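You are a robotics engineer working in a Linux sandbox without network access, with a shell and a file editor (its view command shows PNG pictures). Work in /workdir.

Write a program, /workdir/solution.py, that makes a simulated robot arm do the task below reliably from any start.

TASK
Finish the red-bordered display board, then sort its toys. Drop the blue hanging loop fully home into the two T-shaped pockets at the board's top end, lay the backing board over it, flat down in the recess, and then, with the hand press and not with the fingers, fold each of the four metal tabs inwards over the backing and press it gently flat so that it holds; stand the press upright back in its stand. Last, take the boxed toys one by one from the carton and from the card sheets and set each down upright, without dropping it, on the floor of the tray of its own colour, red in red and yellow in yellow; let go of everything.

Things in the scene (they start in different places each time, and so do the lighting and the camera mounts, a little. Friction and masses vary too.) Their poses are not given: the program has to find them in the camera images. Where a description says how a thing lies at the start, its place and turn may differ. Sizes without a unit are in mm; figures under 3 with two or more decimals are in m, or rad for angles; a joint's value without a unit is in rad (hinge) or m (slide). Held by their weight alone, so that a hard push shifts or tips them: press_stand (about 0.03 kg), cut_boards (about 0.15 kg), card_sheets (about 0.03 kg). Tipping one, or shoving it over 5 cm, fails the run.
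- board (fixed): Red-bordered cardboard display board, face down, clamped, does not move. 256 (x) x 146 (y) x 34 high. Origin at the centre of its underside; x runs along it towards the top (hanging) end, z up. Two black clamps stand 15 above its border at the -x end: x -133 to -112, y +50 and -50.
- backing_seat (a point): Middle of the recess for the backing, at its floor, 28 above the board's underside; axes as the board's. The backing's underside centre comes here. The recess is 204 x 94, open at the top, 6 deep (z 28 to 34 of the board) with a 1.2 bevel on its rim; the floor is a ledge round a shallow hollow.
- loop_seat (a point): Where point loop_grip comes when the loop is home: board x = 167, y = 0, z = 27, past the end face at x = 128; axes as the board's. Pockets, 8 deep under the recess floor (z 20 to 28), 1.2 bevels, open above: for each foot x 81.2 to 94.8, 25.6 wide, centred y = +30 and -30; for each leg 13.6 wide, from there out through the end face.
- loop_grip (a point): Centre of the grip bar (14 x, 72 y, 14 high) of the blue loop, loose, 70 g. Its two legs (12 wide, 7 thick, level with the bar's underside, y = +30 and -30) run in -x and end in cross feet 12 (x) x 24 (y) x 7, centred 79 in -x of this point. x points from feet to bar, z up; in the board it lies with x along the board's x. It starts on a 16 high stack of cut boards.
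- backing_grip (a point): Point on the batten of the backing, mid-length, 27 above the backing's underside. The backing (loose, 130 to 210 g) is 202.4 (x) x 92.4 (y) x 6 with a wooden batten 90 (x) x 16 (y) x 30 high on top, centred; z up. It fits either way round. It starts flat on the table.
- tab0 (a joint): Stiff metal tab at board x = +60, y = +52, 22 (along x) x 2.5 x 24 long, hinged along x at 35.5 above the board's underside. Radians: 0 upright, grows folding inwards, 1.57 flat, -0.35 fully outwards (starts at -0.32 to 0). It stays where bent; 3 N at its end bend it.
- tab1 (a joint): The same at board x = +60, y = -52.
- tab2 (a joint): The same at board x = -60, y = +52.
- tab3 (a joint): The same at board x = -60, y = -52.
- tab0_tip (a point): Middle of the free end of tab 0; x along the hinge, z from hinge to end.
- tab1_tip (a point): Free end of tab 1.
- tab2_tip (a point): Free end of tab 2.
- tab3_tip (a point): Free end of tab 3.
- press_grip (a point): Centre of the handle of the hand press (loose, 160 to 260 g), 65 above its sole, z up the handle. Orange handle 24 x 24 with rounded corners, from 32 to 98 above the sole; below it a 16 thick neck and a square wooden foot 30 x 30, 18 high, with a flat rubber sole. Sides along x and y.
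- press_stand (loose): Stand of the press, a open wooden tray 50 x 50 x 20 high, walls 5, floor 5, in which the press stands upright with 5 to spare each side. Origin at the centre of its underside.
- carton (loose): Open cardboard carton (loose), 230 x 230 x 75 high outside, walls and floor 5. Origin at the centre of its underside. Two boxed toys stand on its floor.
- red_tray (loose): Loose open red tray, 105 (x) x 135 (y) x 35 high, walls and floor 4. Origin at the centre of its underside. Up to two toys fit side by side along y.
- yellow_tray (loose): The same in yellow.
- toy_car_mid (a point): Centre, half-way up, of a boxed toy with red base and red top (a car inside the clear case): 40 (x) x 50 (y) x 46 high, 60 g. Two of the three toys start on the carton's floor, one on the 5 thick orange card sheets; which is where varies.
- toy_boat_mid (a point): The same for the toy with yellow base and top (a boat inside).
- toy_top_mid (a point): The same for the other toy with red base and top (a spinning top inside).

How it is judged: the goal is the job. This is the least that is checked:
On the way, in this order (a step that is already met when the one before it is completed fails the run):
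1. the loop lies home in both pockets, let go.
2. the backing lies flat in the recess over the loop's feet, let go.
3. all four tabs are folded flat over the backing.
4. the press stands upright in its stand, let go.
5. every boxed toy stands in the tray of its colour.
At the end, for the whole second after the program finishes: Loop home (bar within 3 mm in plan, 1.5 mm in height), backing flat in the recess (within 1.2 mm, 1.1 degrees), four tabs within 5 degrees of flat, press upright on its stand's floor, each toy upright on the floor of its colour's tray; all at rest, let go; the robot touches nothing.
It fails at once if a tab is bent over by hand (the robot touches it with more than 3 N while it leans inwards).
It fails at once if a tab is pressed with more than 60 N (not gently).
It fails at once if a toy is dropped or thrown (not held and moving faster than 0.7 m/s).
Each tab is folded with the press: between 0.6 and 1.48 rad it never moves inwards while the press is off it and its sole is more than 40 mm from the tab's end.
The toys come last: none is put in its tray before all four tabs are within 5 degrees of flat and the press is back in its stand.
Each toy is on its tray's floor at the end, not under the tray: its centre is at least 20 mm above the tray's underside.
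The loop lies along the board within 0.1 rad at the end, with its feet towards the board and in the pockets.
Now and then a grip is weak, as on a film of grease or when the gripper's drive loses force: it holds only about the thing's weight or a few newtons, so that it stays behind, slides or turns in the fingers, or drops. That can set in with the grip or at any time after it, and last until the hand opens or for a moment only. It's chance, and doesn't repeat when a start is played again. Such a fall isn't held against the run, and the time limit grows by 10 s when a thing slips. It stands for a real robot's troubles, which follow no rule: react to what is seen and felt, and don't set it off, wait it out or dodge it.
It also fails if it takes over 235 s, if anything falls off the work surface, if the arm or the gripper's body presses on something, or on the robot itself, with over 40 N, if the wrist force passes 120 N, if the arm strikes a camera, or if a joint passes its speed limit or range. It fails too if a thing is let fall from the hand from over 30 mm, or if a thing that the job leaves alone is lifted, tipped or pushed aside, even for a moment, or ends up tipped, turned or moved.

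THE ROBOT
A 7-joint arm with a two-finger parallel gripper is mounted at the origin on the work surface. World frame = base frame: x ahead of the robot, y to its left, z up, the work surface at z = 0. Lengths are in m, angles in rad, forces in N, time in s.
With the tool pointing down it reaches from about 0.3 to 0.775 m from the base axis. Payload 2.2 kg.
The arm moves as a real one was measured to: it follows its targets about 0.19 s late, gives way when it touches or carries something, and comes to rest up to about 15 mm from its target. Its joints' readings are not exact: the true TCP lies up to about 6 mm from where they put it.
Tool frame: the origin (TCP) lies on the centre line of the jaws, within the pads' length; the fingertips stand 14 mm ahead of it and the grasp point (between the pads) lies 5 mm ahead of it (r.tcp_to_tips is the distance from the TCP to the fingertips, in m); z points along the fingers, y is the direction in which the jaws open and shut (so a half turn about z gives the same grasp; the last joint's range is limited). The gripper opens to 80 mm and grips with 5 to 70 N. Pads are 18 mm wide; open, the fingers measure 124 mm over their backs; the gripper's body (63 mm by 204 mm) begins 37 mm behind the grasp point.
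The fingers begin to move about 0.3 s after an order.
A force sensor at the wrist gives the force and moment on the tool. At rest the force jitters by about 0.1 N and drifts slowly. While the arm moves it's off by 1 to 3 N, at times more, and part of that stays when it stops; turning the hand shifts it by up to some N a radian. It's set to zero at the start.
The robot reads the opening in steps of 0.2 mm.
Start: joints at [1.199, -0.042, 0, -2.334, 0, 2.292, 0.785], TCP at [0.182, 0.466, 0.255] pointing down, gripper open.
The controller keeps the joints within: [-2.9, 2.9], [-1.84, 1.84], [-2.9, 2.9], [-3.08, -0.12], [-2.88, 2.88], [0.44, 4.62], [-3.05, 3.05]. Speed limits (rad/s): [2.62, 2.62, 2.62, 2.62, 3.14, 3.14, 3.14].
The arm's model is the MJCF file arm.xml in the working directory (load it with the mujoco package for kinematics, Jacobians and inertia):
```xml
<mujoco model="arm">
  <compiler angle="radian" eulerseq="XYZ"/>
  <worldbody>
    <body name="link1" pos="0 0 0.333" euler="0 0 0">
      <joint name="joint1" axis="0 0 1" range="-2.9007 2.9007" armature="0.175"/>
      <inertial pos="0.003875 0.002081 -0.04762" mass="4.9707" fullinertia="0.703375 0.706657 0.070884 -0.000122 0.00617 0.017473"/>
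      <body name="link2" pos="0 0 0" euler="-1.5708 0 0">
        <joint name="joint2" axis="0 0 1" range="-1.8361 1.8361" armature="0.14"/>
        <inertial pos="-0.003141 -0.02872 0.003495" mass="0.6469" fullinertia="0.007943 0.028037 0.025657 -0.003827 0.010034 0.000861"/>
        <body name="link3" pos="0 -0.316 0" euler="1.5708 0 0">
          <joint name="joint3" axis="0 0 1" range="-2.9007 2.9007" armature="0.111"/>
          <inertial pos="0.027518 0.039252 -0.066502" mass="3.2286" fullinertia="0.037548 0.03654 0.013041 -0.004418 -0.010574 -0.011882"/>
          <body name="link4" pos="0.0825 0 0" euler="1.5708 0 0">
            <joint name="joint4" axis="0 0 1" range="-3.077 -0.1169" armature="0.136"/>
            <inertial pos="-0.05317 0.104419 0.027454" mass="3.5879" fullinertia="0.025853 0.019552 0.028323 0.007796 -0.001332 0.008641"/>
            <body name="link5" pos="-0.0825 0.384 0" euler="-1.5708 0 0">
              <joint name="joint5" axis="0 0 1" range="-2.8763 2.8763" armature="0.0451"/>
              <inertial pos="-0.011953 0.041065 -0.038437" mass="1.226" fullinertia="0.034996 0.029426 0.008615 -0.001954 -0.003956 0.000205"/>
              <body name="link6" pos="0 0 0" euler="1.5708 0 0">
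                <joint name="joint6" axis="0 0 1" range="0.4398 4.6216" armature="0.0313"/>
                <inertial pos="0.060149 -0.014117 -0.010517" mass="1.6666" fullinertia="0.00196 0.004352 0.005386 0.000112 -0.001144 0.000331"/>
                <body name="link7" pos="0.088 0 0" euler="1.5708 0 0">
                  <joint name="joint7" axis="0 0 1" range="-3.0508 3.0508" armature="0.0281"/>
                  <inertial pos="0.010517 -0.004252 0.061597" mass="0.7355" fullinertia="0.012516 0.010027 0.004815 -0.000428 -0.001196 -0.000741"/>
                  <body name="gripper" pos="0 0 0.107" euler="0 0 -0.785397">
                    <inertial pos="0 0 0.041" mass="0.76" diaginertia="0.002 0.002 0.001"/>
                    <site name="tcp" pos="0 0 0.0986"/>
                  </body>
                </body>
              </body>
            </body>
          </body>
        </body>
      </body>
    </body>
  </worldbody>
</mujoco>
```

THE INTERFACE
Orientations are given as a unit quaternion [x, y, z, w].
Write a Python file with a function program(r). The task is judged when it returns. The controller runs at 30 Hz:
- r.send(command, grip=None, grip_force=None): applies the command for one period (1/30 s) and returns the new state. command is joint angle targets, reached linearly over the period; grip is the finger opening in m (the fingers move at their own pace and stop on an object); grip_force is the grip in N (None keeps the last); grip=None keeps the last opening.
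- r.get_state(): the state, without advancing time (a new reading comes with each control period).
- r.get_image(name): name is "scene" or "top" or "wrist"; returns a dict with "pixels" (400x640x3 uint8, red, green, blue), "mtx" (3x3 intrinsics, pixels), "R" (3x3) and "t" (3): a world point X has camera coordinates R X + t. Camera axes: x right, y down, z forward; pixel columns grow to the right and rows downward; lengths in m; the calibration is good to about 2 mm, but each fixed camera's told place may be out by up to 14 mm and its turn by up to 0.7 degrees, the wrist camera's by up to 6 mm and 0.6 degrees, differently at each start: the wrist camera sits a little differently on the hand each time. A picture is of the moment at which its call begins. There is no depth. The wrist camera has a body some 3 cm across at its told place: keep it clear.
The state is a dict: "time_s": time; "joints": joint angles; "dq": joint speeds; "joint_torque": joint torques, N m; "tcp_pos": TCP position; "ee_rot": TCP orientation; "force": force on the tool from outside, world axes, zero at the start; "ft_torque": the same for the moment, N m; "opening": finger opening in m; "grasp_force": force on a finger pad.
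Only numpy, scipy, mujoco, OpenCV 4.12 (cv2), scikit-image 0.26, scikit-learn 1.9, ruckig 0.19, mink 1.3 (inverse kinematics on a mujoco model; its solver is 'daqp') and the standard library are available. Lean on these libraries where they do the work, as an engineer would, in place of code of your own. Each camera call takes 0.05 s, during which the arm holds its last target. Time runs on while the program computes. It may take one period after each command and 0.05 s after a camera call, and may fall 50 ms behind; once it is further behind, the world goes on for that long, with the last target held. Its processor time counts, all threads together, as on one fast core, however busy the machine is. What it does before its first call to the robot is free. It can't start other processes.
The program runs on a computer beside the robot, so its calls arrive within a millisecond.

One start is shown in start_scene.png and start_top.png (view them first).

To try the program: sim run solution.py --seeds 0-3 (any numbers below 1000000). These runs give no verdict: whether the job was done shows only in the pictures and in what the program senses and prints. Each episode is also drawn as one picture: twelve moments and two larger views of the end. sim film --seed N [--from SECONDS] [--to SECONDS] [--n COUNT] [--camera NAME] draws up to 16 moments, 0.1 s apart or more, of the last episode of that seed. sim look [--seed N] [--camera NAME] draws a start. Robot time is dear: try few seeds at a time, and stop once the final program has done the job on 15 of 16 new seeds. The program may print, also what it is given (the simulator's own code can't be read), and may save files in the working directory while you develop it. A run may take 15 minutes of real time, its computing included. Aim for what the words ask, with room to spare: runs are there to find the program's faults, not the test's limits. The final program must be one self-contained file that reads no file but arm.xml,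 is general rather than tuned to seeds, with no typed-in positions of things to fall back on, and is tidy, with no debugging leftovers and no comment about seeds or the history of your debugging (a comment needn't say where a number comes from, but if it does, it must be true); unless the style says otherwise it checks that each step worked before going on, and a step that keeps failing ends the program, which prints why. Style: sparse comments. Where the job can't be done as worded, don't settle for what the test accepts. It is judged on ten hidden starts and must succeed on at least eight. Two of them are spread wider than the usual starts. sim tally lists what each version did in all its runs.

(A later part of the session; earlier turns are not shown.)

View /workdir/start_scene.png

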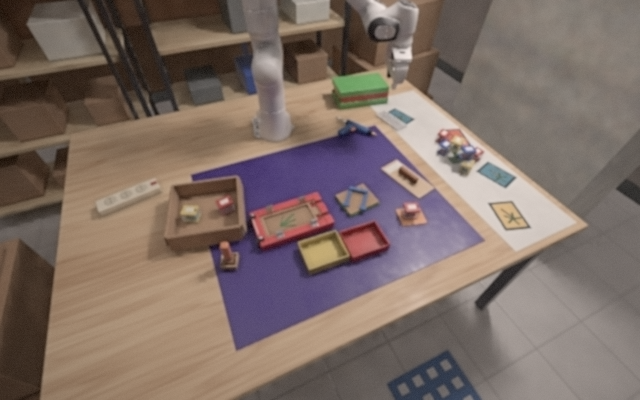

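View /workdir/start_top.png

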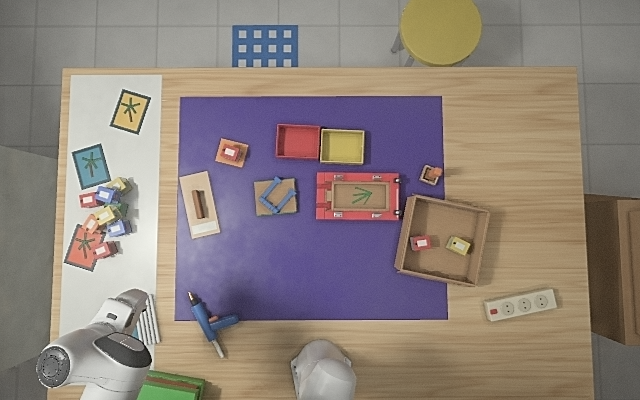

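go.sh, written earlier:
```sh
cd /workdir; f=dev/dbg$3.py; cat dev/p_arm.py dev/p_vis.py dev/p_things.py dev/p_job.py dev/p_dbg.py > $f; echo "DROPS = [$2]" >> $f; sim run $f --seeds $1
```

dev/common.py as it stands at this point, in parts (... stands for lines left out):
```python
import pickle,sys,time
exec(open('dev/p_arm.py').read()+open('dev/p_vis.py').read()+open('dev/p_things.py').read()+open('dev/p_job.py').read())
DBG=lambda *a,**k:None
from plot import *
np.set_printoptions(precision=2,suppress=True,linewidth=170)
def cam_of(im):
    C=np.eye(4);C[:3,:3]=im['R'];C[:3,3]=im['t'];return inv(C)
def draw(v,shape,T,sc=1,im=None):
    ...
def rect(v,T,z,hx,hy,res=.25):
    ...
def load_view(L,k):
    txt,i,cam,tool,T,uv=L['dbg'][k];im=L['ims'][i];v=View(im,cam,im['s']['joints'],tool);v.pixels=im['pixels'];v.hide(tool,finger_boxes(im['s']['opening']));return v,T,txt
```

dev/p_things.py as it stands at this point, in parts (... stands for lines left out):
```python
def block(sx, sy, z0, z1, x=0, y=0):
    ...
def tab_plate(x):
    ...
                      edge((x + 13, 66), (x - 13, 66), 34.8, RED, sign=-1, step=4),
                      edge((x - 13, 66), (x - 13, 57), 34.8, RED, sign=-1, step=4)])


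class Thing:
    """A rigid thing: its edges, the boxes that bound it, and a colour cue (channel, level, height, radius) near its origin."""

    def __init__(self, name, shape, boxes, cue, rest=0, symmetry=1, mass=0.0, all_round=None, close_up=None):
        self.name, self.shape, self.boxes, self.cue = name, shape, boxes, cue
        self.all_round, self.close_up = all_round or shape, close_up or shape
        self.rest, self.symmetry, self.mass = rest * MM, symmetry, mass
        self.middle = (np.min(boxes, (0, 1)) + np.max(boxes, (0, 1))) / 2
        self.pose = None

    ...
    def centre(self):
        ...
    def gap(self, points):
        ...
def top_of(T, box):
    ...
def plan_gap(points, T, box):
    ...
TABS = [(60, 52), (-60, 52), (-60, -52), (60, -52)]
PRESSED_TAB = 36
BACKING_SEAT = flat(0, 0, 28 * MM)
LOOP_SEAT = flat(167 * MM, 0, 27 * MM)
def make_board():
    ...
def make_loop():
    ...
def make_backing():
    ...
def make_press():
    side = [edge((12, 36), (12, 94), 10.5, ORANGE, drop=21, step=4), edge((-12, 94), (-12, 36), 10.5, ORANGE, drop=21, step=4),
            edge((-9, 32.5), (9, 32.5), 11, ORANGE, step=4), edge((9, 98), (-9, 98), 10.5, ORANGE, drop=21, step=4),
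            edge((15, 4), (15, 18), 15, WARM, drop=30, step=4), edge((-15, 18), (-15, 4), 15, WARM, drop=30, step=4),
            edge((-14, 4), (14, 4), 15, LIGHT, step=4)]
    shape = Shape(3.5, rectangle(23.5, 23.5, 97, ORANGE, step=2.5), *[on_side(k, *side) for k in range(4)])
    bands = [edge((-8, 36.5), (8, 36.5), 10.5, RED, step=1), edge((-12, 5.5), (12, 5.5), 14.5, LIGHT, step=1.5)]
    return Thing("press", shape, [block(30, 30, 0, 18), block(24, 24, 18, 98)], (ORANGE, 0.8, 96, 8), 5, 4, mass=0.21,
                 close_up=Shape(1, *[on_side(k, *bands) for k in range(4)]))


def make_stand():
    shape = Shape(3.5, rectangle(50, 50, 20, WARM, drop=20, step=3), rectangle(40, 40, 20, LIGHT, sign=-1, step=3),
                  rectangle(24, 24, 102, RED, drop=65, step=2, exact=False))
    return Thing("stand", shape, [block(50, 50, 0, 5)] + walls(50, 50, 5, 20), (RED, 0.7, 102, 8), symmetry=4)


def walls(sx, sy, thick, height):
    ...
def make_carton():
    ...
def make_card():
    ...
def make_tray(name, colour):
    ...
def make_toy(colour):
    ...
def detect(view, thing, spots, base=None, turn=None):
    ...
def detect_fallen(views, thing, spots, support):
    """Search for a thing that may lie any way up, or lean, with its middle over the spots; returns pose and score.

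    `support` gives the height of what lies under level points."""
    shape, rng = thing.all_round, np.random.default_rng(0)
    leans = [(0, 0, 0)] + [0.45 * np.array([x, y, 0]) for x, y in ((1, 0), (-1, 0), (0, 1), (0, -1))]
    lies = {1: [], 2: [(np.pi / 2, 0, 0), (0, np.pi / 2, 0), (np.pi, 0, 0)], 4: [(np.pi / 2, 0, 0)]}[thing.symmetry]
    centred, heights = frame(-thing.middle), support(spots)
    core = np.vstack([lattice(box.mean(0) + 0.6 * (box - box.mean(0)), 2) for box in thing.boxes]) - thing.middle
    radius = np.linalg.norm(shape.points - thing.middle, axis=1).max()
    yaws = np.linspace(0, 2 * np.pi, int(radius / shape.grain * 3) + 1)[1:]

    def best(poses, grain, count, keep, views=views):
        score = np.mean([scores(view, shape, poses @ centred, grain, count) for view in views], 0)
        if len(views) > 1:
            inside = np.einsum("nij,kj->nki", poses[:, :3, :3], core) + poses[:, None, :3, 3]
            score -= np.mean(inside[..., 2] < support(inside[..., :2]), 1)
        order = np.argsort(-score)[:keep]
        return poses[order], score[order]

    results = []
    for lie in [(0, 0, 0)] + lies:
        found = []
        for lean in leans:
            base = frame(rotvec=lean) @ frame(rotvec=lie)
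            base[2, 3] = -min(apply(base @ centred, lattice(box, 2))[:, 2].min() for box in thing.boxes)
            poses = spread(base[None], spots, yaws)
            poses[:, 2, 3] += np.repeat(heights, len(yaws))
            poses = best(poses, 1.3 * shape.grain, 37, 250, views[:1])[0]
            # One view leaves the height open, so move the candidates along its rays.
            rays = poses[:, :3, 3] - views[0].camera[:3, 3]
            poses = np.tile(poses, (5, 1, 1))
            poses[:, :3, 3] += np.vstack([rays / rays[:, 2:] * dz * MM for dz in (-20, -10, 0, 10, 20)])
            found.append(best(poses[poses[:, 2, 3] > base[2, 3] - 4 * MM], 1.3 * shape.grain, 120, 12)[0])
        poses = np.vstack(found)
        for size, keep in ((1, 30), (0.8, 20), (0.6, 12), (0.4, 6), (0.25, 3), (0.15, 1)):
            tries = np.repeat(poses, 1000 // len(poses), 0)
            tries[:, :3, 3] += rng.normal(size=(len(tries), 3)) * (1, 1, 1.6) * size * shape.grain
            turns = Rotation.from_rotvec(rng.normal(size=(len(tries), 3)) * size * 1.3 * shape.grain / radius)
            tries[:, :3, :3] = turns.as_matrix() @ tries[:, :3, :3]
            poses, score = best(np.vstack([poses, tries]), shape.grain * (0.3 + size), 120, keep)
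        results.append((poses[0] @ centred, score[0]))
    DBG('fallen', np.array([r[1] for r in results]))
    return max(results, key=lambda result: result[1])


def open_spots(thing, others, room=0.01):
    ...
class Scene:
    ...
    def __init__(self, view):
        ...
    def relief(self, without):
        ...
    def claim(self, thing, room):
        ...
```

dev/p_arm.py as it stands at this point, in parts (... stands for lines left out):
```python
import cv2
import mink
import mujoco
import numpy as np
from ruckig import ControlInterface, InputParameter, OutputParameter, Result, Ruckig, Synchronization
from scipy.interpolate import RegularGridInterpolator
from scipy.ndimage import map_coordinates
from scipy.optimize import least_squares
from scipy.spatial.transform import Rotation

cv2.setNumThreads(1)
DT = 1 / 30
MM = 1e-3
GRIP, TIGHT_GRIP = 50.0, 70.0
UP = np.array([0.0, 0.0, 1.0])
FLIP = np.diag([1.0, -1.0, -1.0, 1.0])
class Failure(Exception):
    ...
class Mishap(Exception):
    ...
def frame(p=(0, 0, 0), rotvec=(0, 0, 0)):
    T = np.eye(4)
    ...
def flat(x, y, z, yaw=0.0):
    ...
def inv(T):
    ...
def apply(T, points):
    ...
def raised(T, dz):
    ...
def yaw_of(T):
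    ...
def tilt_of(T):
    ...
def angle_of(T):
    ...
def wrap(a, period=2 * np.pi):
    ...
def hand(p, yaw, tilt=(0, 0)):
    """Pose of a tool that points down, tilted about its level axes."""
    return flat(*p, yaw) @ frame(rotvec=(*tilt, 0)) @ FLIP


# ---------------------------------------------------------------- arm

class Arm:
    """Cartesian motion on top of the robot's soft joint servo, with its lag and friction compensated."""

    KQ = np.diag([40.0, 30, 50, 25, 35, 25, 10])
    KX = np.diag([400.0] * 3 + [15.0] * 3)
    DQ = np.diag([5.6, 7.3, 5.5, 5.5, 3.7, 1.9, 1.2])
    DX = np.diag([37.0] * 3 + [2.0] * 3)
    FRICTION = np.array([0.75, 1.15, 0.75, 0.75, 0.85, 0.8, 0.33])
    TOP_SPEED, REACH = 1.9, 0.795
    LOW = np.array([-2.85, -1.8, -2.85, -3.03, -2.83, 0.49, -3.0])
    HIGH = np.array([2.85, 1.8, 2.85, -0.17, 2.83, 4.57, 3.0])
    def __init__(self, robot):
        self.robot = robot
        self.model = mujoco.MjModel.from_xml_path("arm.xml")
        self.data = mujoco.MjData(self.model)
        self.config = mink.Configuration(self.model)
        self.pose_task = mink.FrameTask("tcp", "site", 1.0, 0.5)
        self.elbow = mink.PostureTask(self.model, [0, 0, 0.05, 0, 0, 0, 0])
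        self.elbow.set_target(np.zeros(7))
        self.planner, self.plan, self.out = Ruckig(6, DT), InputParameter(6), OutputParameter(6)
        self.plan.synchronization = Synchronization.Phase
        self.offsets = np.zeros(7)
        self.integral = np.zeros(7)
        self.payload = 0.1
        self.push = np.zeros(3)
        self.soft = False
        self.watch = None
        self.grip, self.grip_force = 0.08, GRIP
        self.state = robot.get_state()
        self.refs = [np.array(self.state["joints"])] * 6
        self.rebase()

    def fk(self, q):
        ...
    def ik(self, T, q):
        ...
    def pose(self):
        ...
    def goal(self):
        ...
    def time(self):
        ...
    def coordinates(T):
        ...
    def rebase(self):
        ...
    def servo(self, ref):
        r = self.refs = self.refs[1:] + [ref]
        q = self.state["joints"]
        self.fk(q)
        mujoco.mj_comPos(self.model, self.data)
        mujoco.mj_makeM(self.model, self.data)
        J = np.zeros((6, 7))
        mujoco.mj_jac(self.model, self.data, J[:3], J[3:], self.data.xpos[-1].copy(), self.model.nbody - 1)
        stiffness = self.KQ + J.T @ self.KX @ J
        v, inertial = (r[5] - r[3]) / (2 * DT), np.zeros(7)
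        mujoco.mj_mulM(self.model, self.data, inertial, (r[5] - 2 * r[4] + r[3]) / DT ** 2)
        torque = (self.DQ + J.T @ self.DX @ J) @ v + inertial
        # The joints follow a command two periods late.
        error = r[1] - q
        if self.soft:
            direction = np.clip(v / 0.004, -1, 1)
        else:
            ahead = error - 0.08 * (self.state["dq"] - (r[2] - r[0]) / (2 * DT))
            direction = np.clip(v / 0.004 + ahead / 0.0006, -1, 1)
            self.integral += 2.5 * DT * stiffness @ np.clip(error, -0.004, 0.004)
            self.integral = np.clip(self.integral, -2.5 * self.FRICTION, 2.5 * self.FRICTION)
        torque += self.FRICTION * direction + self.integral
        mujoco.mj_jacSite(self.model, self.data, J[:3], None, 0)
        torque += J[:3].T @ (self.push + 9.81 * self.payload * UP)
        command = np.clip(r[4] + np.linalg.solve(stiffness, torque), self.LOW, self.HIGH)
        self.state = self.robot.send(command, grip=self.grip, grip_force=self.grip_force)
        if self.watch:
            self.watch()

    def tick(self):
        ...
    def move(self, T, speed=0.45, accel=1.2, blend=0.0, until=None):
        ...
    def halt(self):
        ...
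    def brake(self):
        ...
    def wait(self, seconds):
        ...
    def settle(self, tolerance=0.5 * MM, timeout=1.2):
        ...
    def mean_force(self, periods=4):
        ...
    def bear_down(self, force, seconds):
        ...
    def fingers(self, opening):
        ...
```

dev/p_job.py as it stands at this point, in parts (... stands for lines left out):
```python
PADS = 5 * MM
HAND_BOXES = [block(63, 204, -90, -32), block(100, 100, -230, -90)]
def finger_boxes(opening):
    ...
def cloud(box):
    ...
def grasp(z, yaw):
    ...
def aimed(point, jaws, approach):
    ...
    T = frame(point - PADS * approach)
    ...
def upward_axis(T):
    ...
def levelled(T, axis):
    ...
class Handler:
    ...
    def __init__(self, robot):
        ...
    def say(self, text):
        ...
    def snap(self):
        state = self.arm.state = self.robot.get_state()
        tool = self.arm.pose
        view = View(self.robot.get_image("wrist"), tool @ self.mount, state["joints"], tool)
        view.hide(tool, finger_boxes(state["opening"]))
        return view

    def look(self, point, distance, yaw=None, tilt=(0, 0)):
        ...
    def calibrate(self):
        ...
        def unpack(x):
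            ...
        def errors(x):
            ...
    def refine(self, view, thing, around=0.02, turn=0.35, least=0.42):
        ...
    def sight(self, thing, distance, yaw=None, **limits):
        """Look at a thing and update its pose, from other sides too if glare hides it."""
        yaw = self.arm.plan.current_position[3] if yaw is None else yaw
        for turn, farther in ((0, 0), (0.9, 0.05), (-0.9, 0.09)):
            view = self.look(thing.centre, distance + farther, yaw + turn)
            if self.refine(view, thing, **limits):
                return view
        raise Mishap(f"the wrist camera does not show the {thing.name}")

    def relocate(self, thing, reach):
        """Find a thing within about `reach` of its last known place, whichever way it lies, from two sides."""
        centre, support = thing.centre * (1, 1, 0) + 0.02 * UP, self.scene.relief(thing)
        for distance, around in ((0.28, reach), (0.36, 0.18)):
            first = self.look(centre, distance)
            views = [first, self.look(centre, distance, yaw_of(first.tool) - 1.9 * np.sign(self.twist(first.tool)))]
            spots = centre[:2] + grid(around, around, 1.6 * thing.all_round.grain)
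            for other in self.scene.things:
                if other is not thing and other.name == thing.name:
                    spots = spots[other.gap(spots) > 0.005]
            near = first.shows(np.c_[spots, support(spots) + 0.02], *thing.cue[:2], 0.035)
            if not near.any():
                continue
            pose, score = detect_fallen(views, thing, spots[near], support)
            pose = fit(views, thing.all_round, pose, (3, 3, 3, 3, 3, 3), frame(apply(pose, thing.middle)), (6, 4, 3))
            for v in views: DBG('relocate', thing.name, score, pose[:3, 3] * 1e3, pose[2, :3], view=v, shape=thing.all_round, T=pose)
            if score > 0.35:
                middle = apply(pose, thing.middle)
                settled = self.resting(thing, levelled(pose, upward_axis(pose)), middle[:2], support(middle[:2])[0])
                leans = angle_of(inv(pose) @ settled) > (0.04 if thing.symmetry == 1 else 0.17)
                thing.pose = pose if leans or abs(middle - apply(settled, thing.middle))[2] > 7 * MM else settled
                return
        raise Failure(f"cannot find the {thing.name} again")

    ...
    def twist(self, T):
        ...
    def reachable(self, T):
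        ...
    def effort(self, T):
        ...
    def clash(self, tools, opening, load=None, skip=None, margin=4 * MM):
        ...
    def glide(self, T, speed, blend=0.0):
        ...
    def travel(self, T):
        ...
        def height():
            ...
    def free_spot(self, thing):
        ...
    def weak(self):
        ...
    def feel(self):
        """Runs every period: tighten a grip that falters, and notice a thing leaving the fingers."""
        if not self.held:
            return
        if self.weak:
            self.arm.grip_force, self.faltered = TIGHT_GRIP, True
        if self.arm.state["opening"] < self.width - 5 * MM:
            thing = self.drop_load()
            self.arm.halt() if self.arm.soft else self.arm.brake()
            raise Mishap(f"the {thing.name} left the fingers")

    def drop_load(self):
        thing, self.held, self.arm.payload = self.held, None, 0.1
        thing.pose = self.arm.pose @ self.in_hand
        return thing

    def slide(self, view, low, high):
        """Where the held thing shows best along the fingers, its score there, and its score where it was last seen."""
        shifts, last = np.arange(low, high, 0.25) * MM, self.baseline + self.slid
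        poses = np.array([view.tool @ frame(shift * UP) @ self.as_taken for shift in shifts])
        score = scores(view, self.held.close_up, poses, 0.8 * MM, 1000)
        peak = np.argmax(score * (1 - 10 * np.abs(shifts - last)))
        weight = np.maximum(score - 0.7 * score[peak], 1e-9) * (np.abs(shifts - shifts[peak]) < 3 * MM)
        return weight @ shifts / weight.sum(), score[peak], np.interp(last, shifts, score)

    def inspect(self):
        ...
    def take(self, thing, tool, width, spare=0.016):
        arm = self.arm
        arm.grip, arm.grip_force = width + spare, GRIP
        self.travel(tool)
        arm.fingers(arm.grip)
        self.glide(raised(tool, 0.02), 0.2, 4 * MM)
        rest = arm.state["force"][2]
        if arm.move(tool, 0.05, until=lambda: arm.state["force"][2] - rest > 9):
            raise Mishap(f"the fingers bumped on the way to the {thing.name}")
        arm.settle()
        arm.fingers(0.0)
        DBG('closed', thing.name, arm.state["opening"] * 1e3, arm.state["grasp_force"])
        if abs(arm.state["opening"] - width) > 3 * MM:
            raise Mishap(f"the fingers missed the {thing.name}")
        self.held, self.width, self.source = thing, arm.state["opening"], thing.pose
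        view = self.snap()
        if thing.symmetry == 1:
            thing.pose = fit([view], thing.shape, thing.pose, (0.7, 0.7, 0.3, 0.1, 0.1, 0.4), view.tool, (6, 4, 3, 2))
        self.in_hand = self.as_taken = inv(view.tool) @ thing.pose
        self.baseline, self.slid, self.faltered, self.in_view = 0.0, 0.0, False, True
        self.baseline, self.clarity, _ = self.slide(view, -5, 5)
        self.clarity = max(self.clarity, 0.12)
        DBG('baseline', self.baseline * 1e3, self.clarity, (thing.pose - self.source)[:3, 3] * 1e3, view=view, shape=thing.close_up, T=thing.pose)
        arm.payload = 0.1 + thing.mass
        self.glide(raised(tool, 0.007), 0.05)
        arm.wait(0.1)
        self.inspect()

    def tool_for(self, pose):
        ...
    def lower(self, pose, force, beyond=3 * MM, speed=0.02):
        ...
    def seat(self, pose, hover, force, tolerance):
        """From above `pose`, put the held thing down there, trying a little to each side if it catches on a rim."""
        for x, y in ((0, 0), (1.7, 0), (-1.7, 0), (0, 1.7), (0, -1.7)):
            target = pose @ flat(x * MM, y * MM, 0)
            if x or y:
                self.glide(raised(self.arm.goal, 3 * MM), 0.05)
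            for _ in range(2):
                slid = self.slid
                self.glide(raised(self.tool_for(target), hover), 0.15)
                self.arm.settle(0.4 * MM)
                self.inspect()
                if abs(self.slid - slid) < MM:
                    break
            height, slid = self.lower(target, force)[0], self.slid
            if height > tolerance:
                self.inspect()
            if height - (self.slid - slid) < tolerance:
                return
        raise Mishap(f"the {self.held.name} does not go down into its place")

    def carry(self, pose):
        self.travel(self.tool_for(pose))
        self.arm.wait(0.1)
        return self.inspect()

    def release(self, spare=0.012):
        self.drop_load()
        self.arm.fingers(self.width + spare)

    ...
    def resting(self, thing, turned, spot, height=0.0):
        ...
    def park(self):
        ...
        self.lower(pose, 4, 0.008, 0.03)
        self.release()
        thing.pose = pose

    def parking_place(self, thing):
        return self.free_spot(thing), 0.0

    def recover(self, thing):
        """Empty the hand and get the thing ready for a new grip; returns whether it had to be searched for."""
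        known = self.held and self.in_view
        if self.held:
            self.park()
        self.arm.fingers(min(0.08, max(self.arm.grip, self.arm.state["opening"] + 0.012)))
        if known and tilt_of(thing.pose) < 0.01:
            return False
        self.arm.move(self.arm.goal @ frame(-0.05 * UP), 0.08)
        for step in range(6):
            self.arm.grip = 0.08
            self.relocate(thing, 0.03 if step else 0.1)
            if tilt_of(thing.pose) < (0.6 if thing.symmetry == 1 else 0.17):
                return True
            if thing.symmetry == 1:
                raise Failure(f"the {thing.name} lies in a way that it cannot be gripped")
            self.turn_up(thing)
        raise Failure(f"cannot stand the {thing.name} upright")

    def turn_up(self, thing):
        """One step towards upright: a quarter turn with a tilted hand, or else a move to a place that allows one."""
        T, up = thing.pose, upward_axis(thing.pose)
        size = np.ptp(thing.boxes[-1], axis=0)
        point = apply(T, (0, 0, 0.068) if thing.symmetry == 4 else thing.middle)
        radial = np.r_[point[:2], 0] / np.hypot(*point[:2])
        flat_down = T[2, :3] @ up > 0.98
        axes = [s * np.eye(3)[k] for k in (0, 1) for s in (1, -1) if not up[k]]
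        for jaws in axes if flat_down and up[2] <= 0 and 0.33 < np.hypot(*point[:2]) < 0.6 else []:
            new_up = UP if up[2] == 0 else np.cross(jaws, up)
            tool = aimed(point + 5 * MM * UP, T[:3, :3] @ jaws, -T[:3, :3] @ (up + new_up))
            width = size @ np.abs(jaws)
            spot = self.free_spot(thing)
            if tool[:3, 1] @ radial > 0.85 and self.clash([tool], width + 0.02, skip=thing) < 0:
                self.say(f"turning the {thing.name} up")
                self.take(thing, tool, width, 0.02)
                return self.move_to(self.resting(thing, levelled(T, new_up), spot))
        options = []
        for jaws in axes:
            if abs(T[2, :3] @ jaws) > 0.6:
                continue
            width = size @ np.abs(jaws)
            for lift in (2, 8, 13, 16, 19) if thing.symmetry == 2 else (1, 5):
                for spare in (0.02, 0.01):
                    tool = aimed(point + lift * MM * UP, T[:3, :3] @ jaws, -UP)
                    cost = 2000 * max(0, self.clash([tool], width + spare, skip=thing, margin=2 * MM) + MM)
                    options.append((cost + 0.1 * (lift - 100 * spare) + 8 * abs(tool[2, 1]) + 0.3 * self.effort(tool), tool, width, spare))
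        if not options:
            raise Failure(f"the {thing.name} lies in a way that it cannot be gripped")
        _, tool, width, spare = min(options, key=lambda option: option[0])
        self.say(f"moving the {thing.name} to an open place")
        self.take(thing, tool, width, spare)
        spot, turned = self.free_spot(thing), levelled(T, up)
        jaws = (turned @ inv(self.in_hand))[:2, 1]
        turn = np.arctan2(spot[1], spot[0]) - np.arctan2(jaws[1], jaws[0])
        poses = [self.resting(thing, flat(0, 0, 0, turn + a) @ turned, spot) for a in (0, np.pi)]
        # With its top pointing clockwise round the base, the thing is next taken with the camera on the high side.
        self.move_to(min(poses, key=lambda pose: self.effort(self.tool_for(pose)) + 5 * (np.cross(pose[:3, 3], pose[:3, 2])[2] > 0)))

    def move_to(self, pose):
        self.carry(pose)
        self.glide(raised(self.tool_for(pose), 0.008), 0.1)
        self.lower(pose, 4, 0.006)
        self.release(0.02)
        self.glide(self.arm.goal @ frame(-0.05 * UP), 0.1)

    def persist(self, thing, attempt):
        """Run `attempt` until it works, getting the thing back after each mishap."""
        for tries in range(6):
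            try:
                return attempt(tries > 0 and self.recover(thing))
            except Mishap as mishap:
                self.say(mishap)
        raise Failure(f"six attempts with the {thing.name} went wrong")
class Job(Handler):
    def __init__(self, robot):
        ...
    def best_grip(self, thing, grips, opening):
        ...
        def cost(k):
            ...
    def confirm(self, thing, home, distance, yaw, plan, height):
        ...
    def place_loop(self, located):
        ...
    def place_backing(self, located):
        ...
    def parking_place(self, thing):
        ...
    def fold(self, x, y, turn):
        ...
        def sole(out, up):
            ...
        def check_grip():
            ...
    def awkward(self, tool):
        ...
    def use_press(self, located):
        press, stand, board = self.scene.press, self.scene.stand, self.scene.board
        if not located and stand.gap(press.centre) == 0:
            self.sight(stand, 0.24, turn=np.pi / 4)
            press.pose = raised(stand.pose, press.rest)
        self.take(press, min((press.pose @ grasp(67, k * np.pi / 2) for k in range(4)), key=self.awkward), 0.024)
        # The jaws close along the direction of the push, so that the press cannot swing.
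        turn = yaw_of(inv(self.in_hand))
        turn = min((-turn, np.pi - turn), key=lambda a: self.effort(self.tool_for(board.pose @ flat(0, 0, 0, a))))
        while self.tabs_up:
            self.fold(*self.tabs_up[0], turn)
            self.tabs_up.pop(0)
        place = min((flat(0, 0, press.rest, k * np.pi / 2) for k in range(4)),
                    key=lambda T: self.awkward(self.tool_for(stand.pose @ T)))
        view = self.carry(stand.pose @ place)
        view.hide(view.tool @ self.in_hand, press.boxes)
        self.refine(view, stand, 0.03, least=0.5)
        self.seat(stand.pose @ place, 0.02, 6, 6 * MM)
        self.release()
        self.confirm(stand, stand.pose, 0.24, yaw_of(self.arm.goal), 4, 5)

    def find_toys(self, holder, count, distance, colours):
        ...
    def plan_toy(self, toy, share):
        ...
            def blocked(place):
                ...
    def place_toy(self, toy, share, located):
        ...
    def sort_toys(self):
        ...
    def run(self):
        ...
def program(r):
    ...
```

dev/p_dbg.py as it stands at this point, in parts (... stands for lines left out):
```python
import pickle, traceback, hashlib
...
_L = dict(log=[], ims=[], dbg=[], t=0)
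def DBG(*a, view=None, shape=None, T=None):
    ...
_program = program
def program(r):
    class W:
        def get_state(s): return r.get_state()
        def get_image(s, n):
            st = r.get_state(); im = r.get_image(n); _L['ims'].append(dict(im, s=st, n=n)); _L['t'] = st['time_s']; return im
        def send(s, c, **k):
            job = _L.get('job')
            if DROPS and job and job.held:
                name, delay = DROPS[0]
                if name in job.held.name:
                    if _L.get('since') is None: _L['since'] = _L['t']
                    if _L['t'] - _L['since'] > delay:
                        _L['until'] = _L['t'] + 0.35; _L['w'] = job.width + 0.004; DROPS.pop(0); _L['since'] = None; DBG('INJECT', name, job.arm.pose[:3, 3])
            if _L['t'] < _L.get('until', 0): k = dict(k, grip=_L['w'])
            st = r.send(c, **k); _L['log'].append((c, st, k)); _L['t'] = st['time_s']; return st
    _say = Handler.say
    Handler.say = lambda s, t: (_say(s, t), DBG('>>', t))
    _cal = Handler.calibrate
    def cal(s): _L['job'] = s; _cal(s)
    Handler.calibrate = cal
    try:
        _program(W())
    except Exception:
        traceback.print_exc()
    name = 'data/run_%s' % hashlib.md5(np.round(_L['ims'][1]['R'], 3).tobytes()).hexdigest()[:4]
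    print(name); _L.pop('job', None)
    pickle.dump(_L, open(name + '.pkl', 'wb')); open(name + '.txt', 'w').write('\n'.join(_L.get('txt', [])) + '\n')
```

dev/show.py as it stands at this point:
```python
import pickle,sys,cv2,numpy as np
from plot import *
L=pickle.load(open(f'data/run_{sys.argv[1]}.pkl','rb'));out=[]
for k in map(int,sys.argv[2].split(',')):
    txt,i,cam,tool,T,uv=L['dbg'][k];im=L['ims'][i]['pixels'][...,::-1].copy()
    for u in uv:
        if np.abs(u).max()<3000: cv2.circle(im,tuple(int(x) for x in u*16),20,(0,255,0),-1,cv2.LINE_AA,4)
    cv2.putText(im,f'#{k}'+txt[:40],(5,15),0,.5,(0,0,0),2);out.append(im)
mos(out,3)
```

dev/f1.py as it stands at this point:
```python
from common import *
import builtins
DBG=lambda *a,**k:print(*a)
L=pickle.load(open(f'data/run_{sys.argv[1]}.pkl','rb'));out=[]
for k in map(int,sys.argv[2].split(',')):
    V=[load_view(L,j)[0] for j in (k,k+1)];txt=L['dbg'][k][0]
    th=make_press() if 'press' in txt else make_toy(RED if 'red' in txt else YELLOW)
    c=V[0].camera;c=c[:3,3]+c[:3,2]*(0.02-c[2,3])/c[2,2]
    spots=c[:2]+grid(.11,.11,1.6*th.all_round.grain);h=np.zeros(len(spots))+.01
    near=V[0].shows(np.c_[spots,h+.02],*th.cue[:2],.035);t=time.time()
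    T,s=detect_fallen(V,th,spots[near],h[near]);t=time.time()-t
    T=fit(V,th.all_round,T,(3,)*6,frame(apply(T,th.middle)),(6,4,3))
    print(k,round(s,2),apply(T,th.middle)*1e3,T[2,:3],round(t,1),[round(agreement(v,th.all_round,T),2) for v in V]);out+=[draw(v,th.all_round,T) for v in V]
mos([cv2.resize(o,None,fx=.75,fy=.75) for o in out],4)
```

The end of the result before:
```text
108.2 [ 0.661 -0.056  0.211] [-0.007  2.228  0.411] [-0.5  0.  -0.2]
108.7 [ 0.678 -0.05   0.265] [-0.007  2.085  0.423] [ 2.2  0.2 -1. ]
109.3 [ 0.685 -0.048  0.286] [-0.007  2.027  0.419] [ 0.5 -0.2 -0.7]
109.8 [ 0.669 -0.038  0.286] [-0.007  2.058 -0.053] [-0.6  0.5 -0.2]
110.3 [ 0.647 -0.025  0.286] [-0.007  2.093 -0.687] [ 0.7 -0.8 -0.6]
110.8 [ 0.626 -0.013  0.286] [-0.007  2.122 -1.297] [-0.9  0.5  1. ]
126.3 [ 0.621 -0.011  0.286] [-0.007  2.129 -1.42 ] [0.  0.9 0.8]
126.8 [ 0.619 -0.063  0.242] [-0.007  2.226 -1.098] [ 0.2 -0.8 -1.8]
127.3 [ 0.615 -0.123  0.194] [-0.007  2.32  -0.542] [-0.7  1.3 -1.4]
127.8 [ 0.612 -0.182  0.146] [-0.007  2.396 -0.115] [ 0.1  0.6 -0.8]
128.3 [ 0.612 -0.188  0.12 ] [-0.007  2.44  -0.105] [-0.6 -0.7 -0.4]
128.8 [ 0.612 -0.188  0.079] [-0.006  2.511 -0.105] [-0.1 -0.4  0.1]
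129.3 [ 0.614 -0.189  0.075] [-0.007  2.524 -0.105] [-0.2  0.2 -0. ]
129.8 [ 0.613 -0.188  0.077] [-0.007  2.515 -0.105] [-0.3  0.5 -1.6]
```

```bash
cd /workdir; python - <<'E'
def sub(s,a,b,n=1):
    assert s.count(a)>=1,a
    return s.replace(a,b)
s=open('dev/p_things.py').read()
i=s.index('def make_stand');j=s.index('def walls')
s=s[:i]+'''def make_stand(with_press=True):
    rim = rectangle(50, 50, 20, WARM, drop=20, step=3), rectangle(40, 40, 20, LIGHT, sign=-1, step=3)
    handle = rectangle(24, 24, 102, RED, drop=65, step=2, exact=False)
    shape, cue = (Shape(3.5, *rim, handle), (RED, 0.7, 102, 8)) if with_press else (Shape(3.5, *rim), (WARM, 0.3, 20, 30))
    return Thing("stand", shape, [block(50, 50, 0, 5)] + walls(50, 50, 5, 20), cue, symmetry=4)


'''+s[j:]
i=s.index('    results = []');j=s.index('            # One view leaves')
s=s[:i]+'''    def candidates(base, chosen):
        base[2, 3] = -min(apply(base @ centred, lattice(box, 2))[:, 2].min() for box in thing.boxes)
        poses = spread(base[None], chosen, yaws)
        poses[:, 2, 3] += np.repeat(support(chosen), len(yaws))
        return best(poses, 1.3 * shape.grain, 37, 250, views[:1])[0]

    results = []
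    for lie in [(0, 0, 0)] + lies:
        found, promising = [], candidates(frame(rotvec=lie), spots)[:, :2, 3]
        nearby = spots[np.argsort(cdist(spots, promising).min(1))[:300]]
        for lean in leans:
            base = frame(rotvec=lean) @ frame(rotvec=lie)
            poses = candidates(base, nearby)
'''+s[j:]
s=sub(s,"centred, heights = frame(-thing.middle), support(spots)","centred = frame(-thing.middle)")
s=sub(s,"int(radius / shape.grain * 3)","int(radius / shape.grain * 2.5)")
open('dev/p_things.py','w').write(s)
s=open('dev/p_arm.py').read()
s=sub(s,"from scipy.spatial.transform","from scipy.spatial.distance import cdist\nfrom scipy.spatial.transform")
open('dev/p_arm.py','w').write(s)

s=open('dev/p_job.py').read()
s=sub(s,"grid(around, around, 1.6 * thing.all_round.grain)","grid(around, around, 1.8 * thing.all_round.grain)")
s=sub(s,"if score > 0.35:","if score > (0.42 if around == reach else 0.35):")
s=sub(s,'''        if self.weak:
            self.arm.grip_force''','''        if self.arm.state["grasp_force"] > 1:
            self.held.pose = self.arm.pose @ self.in_hand
        if self.weak:
            self.arm.grip_force''')
s=sub(s,'''            thing = self.drop_load()
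''','''            thing, self.held, self.arm.payload = self.held, None, 0.0
''')
i=s.index('    def drop_load');j=s.index('    def slide(')
s=s[:i]+s[j:]
s=sub(s,"        self.drop_load()\n","        self.held, self.arm.payload = None, 0.0\n")
s=sub(s,"arm.payload = 0.1 + thing.mass","arm.payload = thing.mass")
s=sub(s,'''        for x, y in ((0, 0), (1.7, 0), (-1.7, 0), (0, 1.7), (0, -1.7)):
            target = pose @ flat(x * MM, y * MM, 0)''','''        for x, y in 0.75 * tolerance * np.array([(0, 0), (1, 0), (-1, 0), (0, 1), (0, -1)]):
            target = pose @ flat(x, y, 0)''')
i=s.index('    def recover(');j=s.index('    def move_to(')
s=s[:i]+'''    def recover(self, thing):
        """Empty the hand and get the thing ready for a new grip; returns whether it had to be searched for."""
        reach = 0.04 if self.held else 0.11
        put_back = self.held and self.in_view and self.source is not None
        if self.held:
            self.park()
        self.arm.fingers(min(0.08, max(self.arm.grip, self.arm.state["opening"] + 0.012)))
        if put_back and tilt_of(thing.pose) < 0.01:
            return False
        self.arm.move(self.arm.goal @ frame(-0.05 * UP), 0.1)
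        self.arm.grip = 0.08
        self.relocate(thing, reach)
        for _ in range(5):
            if tilt_of(thing.pose) < (0.6 if thing.symmetry == 1 else 0.17):
                return True
            if thing.symmetry == 1:
                break
            leaned = thing.pose[2, :3] @ upward_axis(thing.pose) < 0.98
            if not self.quarter_turn(thing):
                self.move_into_open(thing)
            if leaned or tilt_of(thing.pose) < 0.17:
                self.arm.grip = 0.08
                self.relocate(thing, 0.04)
        raise Failure(f"cannot stand the {thing.name} upright")

    def quarter_turn(self, thing):
        """Turn a lying thing a quarter turn towards upright with a tilted hand, if its place allows that."""
        T, up, point = thing.pose, upward_axis(thing.pose), apply(thing.pose, thing.handle)
        if T[2, :3] @ up < 0.98 or not 0.32 < np.hypot(*point[:2]) < 0.6:
            return False
        for jaws in (s * np.eye(3)[k] for k in (0, 1) for s in (1, -1) if not up[k]):
            new_up = UP if up[2] == 0 else np.cross(jaws, up)
            tool = aimed(point + 5 * MM * UP, T[:3, :3] @ jaws, -T[:3, :3] @ (up + new_up))
            width = np.ptp(thing.boxes[-1], axis=0) @ np.abs(jaws)
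            if tool[:2, 1] @ point[:2] > 0.85 * np.hypot(*point[:2]) and self.clash([tool], width + 0.02, skip=thing) < 0:
                self.say(f"turning the {thing.name} up")
                self.take(thing, tool, width, 0.02)
                self.move_to(self.resting(thing, levelled(T, new_up), self.free_spot(thing)))
                return True
        return False

    def move_into_open(self, thing):
        """Take a lying or leaning thing from above and lay it in an open place, ready for a quarter turn."""
        T, up, point = thing.pose, upward_axis(thing.pose), apply(thing.pose, thing.handle)
        boxy = thing.symmetry == 2
        options = []
        for k, sign, lift, lean, spare in product(range(3 if boxy else 2), (1, -1), (3, 9, 14, 19) if boxy else (2, 5),
                                                  (0, 0.4, -0.4), (0.02, 0.01)):
            jaws = sign * T[:3, k]
            if abs(jaws[2]) < 0.6:
                tool = aimed(point + lift * MM * UP, jaws, lean * np.cross(jaws, UP) - UP)
                cost = 0.1 * lift - 50 * spare + 4 * abs(lean) + 8 * abs(jaws[2]) + 0.3 * self.effort(tool)
                options.append((cost, tool, np.ptp(thing.boxes[-1], axis=0)[k], spare))
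        for _, tool, width, spare in sorted(options, key=lambda option: option[0]):
            if self.clash([tool], width + spare, skip=thing, margin=2 * MM) < -0.5 * MM:
                break
        else:
            raise Failure(f"the {thing.name} lies where the hand cannot get at it")
        self.say(f"moving the {thing.name} to an open place")
        self.take(thing, tool, width, spare)
        # With its top pointing clockwise round the base, the thing is next taken with the camera on the high side.
        spot, turned = self.free_spot(thing), levelled(T, up)
        lead = turned[:2, 0 if up[2] else 2]
        turn = np.arctan2(spot[1], spot[0]) - np.pi / 2 - np.arctan2(lead[1], lead[0])
        poses = [self.resting(thing, flat(0, 0, 0, turn + a) @ turned, spot) for a in (0, np.pi)]
        self.move_to(poses[0] if self.reachable(self.tool_for(poses[0])) else poses[1])

'''+s[j:]
s=sub(s,"        self.release(0.02)\n","        self.held.pose, thing = pose, self.held\n        self.release(0.02)\n        thing.pose = pose\n".replace("        self.held.pose, thing = pose, self.held\n","        thing = self.held\n"))
s=sub(s,'''        if not located and stand.gap(press.centre) == 0:
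            self.sight(stand, 0.24, turn=np.pi / 4)
            press.pose = raised(stand.pose, press.rest)
''','''        if stand.gap(press.centre) > 0:
            empty = make_stand(with_press=False)
            empty.pose = stand.pose
            self.sight(empty, 0.24, around=0.04, turn=np.pi / 4, least=0.6)
            stand.pose = empty.pose
        else:
            self.sight(stand, 0.24, turn=np.pi / 4)
            press.pose = press.pose if located else raised(stand.pose, press.rest)
''')
i=s.index('        view = self.carry(stand');j=s.index('        self.seat(stand.pose')
s=s[:i]+"        self.carry(stand.pose @ place)\n"+s[j:]
s=sub(s,"        self.arm.wait(0.1)\n        return self.inspect()","        self.arm.wait(0.1)\n        self.inspect()")
s=sub(s,'''is weak")
        return view
''','''is weak")
''')
open('dev/p_job.py','w').write(s)
s=open('dev/p_arm.py').read()
s=sub(s,"import cv2\n","from itertools import product\n\nimport cv2\n")
s=sub(s,"self.payload = 0.1","self.payload = 0.0");s=sub(s,"9.81 * self.payload * UP","9.81 * (self.UNMODELLED_MASS + self.payload) * UP");s=sub(s,"    TOP_SPEED, REACH = 1.9, 0.795","    UNMODELLED_MASS, TOP_SPEED, REACH = 0.1, 1.9, 0.795")
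open('dev/p_arm.py','w').write(s)
s=open('dev/p_things.py').read()
s=sub(s,"        self.middle = (np.min(boxes, (0, 1)) + np.max(boxes, (0, 1))) / 2\n","        self.middle = (np.min(boxes, (0, 1)) + np.max(boxes, (0, 1))) / 2\n        self.handle = self.middle if handle is None else handle * MM * UP\n")
s=sub(s,"all_round=None, close_up=None):","all_round=None, close_up=None, handle=None):")
s=sub(s,"for k in range(4)]))\n\n\ndef make_stand","for k in range(4)]), handle=68)\n\n\ndef make_stand")
open('dev/p_things.py','w').write(s)
s=open('dev/p_dbg.py').read()
s=sub(s,"    pickle.dump(_L,","    for m in _L['ims']: m['pixels'] = cv2.imencode('.jpg', m['pixels'], [cv2.IMWRITE_JPEG_QUALITY, 97])[1]\n    pickle.dump(_L,")
s=sub(s,"            st = r.send(c, **k)","            if _L['t'] > 232: raise SystemError('late')\n            st = r.send(c, **k)")
open('dev/p_dbg.py','w').write(s)
for f,a in (('dev/show.py',"im=L['ims'][i]['pixels']"),):
    s=open(f).read();s=sub(s,a,"im=cv2.imdecode(L['ims'][i]['pixels'],1)");open(f,'w').write(s)
s=open('dev/common.py').read();s=sub(s,"im=L['ims'][i];v=","im=L['ims'][i];im=dict(im,pixels=cv2.imdecode(im['pixels'],1)) if im['pixels'].ndim<3 else im;v=");open('dev/common.py','w').write(s)
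s=open('dev/f1.py').read();s=sub(s,"h[near])","lambda p:np.zeros(p.shape[:-1]))");s=sub(s,"1.6*","1.8*");s=sub(s,"DBG=lambda *a,**k:print(*a)","");open('dev/f1.py','w').write(s)
E
python dev/f1.py drop1 64,66; python dev/f1.py c167 53,55;  python dev/f1.py 1d15 9,39,58; rm data/run_*.txt; bash dev/go.sh 14-17 "('press',2.6),('toy',2.0)"
```

```text
64 0.43 [721.54 115.1   27.37] [ 0.03  0.02 -1.  ] 1.9 [np.float64(0.61), np.float64(0.8)]
66 0.45 [724.2  116.73  27.28] [ 0.09  0.15 -0.98] 1.9 [np.float64(0.85), np.float64(0.68)]
53 0.57 [ 608.4  -185.8    24.64] [ 0.  1. -0.] 2.1 [np.float64(0.93), np.float64(0.8)]
55 0.57 [ 608.34 -185.83   24.7 ] [ 0.  1. -0.] 1.9 [np.float64(0.93), np.float64(0.8)]
9 0.52 [340.58  89.65   9.67] [ 0.05  0.99 -0.09] 0.9 [np.float64(0.9), np.float64(0.66)]
39 0.5 [343.37 129.8   45.02] [-0.01 -0.02  1.  ] 0.6 [np.float64(0.68), np.float64(0.53)]
58 0.63 [340.67  90.07  24.25] [-0.01  1.   -0.01] 1.4 [np.float64(0.85), np.float64(0.9)]
seed 14: ran (54.96 s, 5.09 s of it while the program computed)
  peaks (forces smoothed over 0.04 s; joint_speed as a share of its limit): {'wrist_N': 6.03, 'joint_speed': 0.59}
  printed:
     22.3 s: the loop is home
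     36.6 s: the backing lies in the recess
     43.9 s: the press has turned in the fingers
     44.4 s: the press left the fingers
    stopped: the press lies where the hand cannot get at it
    data/run_c167
seed 15: ran (186.12 s, 6.67 s of it while the program computed)
  peaks (forces smoothed over 0.04 s; joint_speed as a share of its limit): {'wrist_N': 14.36, 'joint_speed': 0.61}
  printed:
     15.4 s: the grip on the loop is weak
     22.7 s: the grip on the loop is weak
     37.1 s: the loop is home
     52.0 s: the backing lies in the recess
     59.4 s: the press has turned in the fingers
     59.8 s: the press left the fingers
     63.7 s: moving the press to an open place
     78.6 s: turning the press up
    130.2 s: the tabs are flat and the press is back in its stand
    141.8 s: the red toy left the fingers
    159.2 s: a red toy stands in its tray
    170.9 s: a yellow toy stands in its tray
    184.3 s: a red toy stands in its tray
    184.6 s: done
    data/run_5d0c
seed 16: ran (58.08 s, 2.93 s of it while the program computed)
  peaks (forces smoothed over 0.04 s; joint_speed as a share of its limit): {'wrist_N': 4.7, 'joint_speed': 0.53}
  printed:
     15.4 s: the grip on the loop is weak
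     28.6 s: the loop is home
     43.7 s: the backing lies in the recess
     51.2 s: the press has turned in the fingers
     51.6 s: the press left the fingers
    stopped: the press lies where the hand cannot get at it
    data/run_5f22
seed 17: ran (51.0 s, 3.87 s of it while the program computed)
  peaks (forces smoothed over 0.04 s; joint_speed as a share of its limit): {'wrist_N': 7.55, 'joint_speed': 0.56}
  printed:
     22.5 s: the loop is home
     36.6 s: the backing lies in the recess
     44.1 s: the press has turned in the fingers
     44.5 s: the press left the fingers
    stopped: the press lies where the hand cannot get at it
    data/run_6f7d
seed 14 drawn, picture: /workdir/pics/film_28_14.png
seed 15 drawn, picture: /workdir/pics/film_28_15.png
seed 16 drawn, picture: /workdir/pics/film_28_16.png
seed 17 drawn, picture: /workdir/pics/film_28_17.png
4 run
```

```bash
cd /workdir; for f in c167 5f22 6f7d 5d0c; do grep -E "INJ|fallen|relocate" data/run_$f.txt | head -4; python dev/show.py $f $(grep -E "relocate" data/run_$f.txt | sed 's/.*#//' | head -2 | paste -sd,); cp m.png t_$f.png; done; python -c "
import cv2,numpy as np;I=[cv2.resize(cv2.imread(f't_{f}.png')[:,:1280],None,fx=.75,fy=.75) for f in 'c167 5f22 6f7d 5d0c'.split()];cv2.imwrite('m.png',np.vstack([np.hstack(I[:2]),np.hstack(I[2:])]))"; rm t_*.png; grep -B2 "loop is weak" data/run_5d0c.txt data/run_5f22.txt
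```

View /workdir/m.png

```text
  43.5 INJECT press [ 0.6  -0.13  0.15]
  48.5 fallen [0.26 0.4 ]
  48.5 relocate press 0.398 [611.11 -51.3   71.37] [-0.08  0.82 -0.57] #19
  48.5 relocate press 0.398 [611.11 -51.3   71.37] [-0.08  0.82 -0.57] #20
  50.6 INJECT press [ 0.58 -0.17  0.15]
  55.7 fallen [0.24 0.47]
  55.7 relocate press 0.473 [571.85 -29.41  13.48] [ 0.01  1.   -0.01] #22
  55.7 relocate press 0.473 [571.85 -29.41  13.48] [ 0.01  1.   -0.01] #23
  43.5 INJECT press [ 0.6  -0.14  0.15]
  48.4 fallen [0.35 0.6 ]
  48.4 relocate press 0.604 [584.68 -50.51  16.65] [0.15 0.96 0.25] #19
  48.4 relocate press 0.604 [584.68 -50.51  16.65] [0.15 0.96 0.25] #20
  58.9 INJECT press [ 0.6  -0.15  0.15]
  63.7 fallen [0.48 0.49]
  63.7 relocate press 0.493 [ 602.19 -143.31    6.59] [0.04 0.76 0.65] #26
  63.7 relocate press 0.493 [ 602.19 -143.31    6.59] [0.04 0.76 0.65] #27
data/run_5d0c.txt-  14.9 baseline -0.640 0.231 [-0.07 -0.04 -0.5 ] #1
data/run_5d0c.txt-  15.4 inspect loop 5.729 1.129 0.438 4.121 SLID #2
data/run_5d0c.txt:  15.4 >> the grip on the loop is weak
--
data/run_5d0c.txt-  21.9 inspect loop 0.433 0.980 0.948 50.000  #5
data/run_5d0c.txt-  22.7 inspect loop 6.129 1.147 0.395 70.003 SLID #6
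data/run_5d0c.txt:  22.7 >> the grip on the loop is weak
--
data/run_5f22.txt-  14.9 baseline -0.350 0.211 [-0.2  -0.11 -0.38] #1
data/run_5f22.txt-  15.4 inspect loop 6.345 1.142 0.347 5.013 SLID #2
data/run_5f22.txt:  15.4 >> the grip on the loop is weak
```

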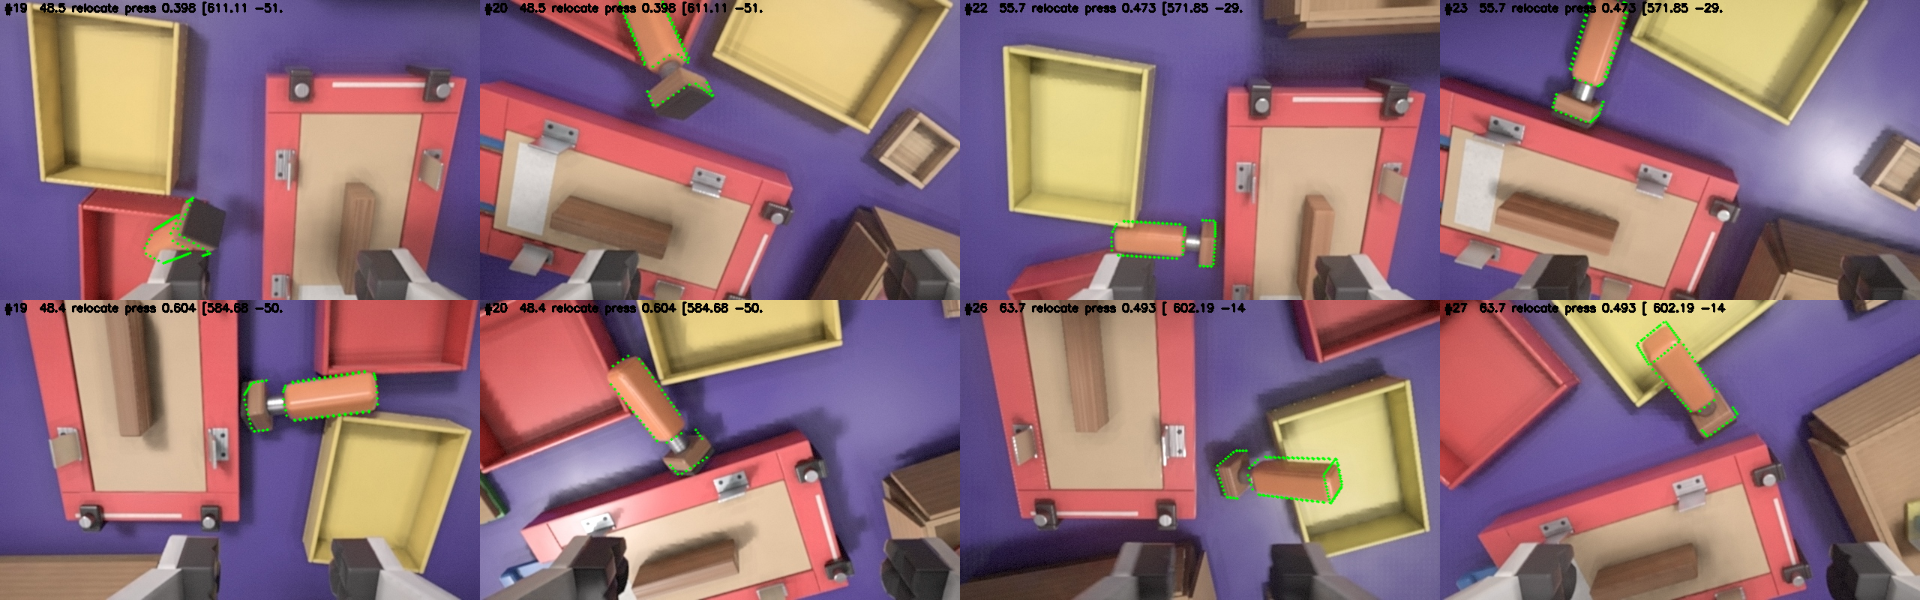

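```bash
cd /workdir; python - <<'E'
def sub(s,a,b,n=1):
    assert s.count(a)>=1,a
    return s.replace(a,b)
s=open('dev/p_job.py').read()
i=s.index('        T, up, point = thing.pose, upward_axis(thing.pose), apply(thing.pose, thing.handle)\n        boxy');j=s.index('        self.say(f"moving the')
s=s[:i]+'''        T, up = thing.pose, upward_axis(thing.pose)
        if thing is self.scene.press:
            holds = [(z, k, 0.03 if z < 18 else 0.024, lift) for z in (44, 58, 72, 86, 10) for k in (0, 1) for lift in (2, 7)]
        else:
            holds = [(23, k, width, lift) for k, width in enumerate((0.04, 0.05, 0.046)) for lift in (3, 9, 14, 19)]
        own = apply(T, np.vstack([cloud(box) for box in thing.boxes]))
        options = []
        for (z, k, width, lift), sign, lean, spare in product(holds, (1, -1), (0, 0.45, -0.45), (0.02, 0.01)):
            jaws = sign * T[:3, k]
            tool = aimed(apply(T, z * MM * UP) + lift * MM * UP, jaws, lean * np.cross(jaws, UP) - UP)
            local = apply(inv(tool), own)
            if abs(jaws[2]) < 0.72 and not np.any((np.abs(local[:, 0]) < 0.034) & (local[:, 2] < -0.03)):
                cost = 0.1 * lift - 50 * spare + 3 * abs(lean) + 6 * abs(jaws[2]) + 0.3 * self.effort(tool) + (z < 18)
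                options.append((cost, tool, width, spare))
        tightest = 8 * MM
        choice = None
        for _, *option in sorted(options, key=lambda option: option[0]):
            rise = self.clash(option[:1], option[1] + option[2], skip=thing, margin=2 * MM)
            if rise < tightest:
                tightest, choice = rise, option
            if rise < -0.5 * MM:
                break
        if not choice:
            raise Failure(f"the {thing.name} lies where the hand cannot get at it")
        tool, width, spare = choice
'''+s[j:]
s=sub(s,"apply(thing.pose, thing.handle)","apply(thing.pose, 68 * MM * UP if thing is self.scene.press else thing.middle)")
s=sub(s,"        T, up, point = thing.pose, upward_axis(thing.pose), apply","        T, up = thing.pose, upward_axis(thing.pose)\n        point = apply")
s=sub(s,"apply(thing.pose, 68 * MM","apply(T, 68 * MM")
open('dev/p_job.py','w').write(s)
s=open('dev/p_things.py').read()
s=sub(s,"        self.handle = self.middle if handle is None else handle * MM * UP\n","");s=sub(s,", handle=None","");s=sub(s,", handle=68","")
open('dev/p_things.py','w').write(s)
E
rm data/run_*.txt; bash dev/go.sh 14,16,17 "('press',2.6),"
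```

```text
seed 14: ran (165.45 s, 4.53 s of it while the program computed)
  peaks (forces smoothed over 0.04 s; joint_speed as a share of its limit): {'wrist_N': 15.18, 'joint_speed': 0.59}
  printed:
     15.5 s: the fingers missed the loop
     23.9 s: the grip on the loop is weak
     37.3 s: the loop is home
     50.0 s: the backing lies in the recess
     57.3 s: the press is slipping
     57.7 s: the press left the fingers
     61.8 s: moving the press to an open place
    112.3 s: the tabs are flat and the press is back in its stand
    128.4 s: a red toy stands in its tray
    134.0 s: the grip on the red toy is weak
    149.7 s: a red toy stands in its tray
    163.6 s: a yellow toy stands in its tray
    163.9 s: done
    data/run_c167
seed 16: ran (162.63 s, 4.5 s of it while the program computed)
  peaks (forces smoothed over 0.04 s; joint_speed as a share of its limit): {'wrist_N': 18.07, 'joint_speed': 0.62}
  printed:
     21.8 s: the loop is home
     36.8 s: the backing lies in the recess
     44.3 s: the press has turned in the fingers
     44.7 s: the press left the fingers
     48.8 s: moving the press to an open place
     59.2 s: turning the press up
     63.2 s: the fingers bumped on the way to the press
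     69.1 s: turning the press up
    119.7 s: the tabs are flat and the press is back in its stand
    135.8 s: a red toy stands in its tray
    147.4 s: a yellow toy stands in its tray
    160.8 s: a red toy stands in its tray
    161.2 s: done
    data/run_5f22
seed 17: ran (126.04 s, 3.54 s of it while the program computed)
  peaks (forces smoothed over 0.04 s; joint_speed as a share of its limit): {'wrist_N': 14.69, 'joint_speed': 0.56}
  printed:
     22.0 s: the loop is home
     36.1 s: the backing lies in the recess
     43.6 s: the press has turned in the fingers
     43.9 s: the press left the fingers
     82.0 s: the tabs are flat and the press is back in its stand
     98.0 s: a red toy stands in its tray
    110.2 s: a red toy stands in its tray
    124.3 s: a yellow toy stands in its tray
    124.6 s: done
    data/run_6f7d
seed 14 drawn, picture: /workdir/pics/film_31_14.png
seed 16 drawn, picture: /workdir/pics/film_31_16.png
seed 17 drawn, picture: /workdir/pics/film_31_17.png
3 run
```

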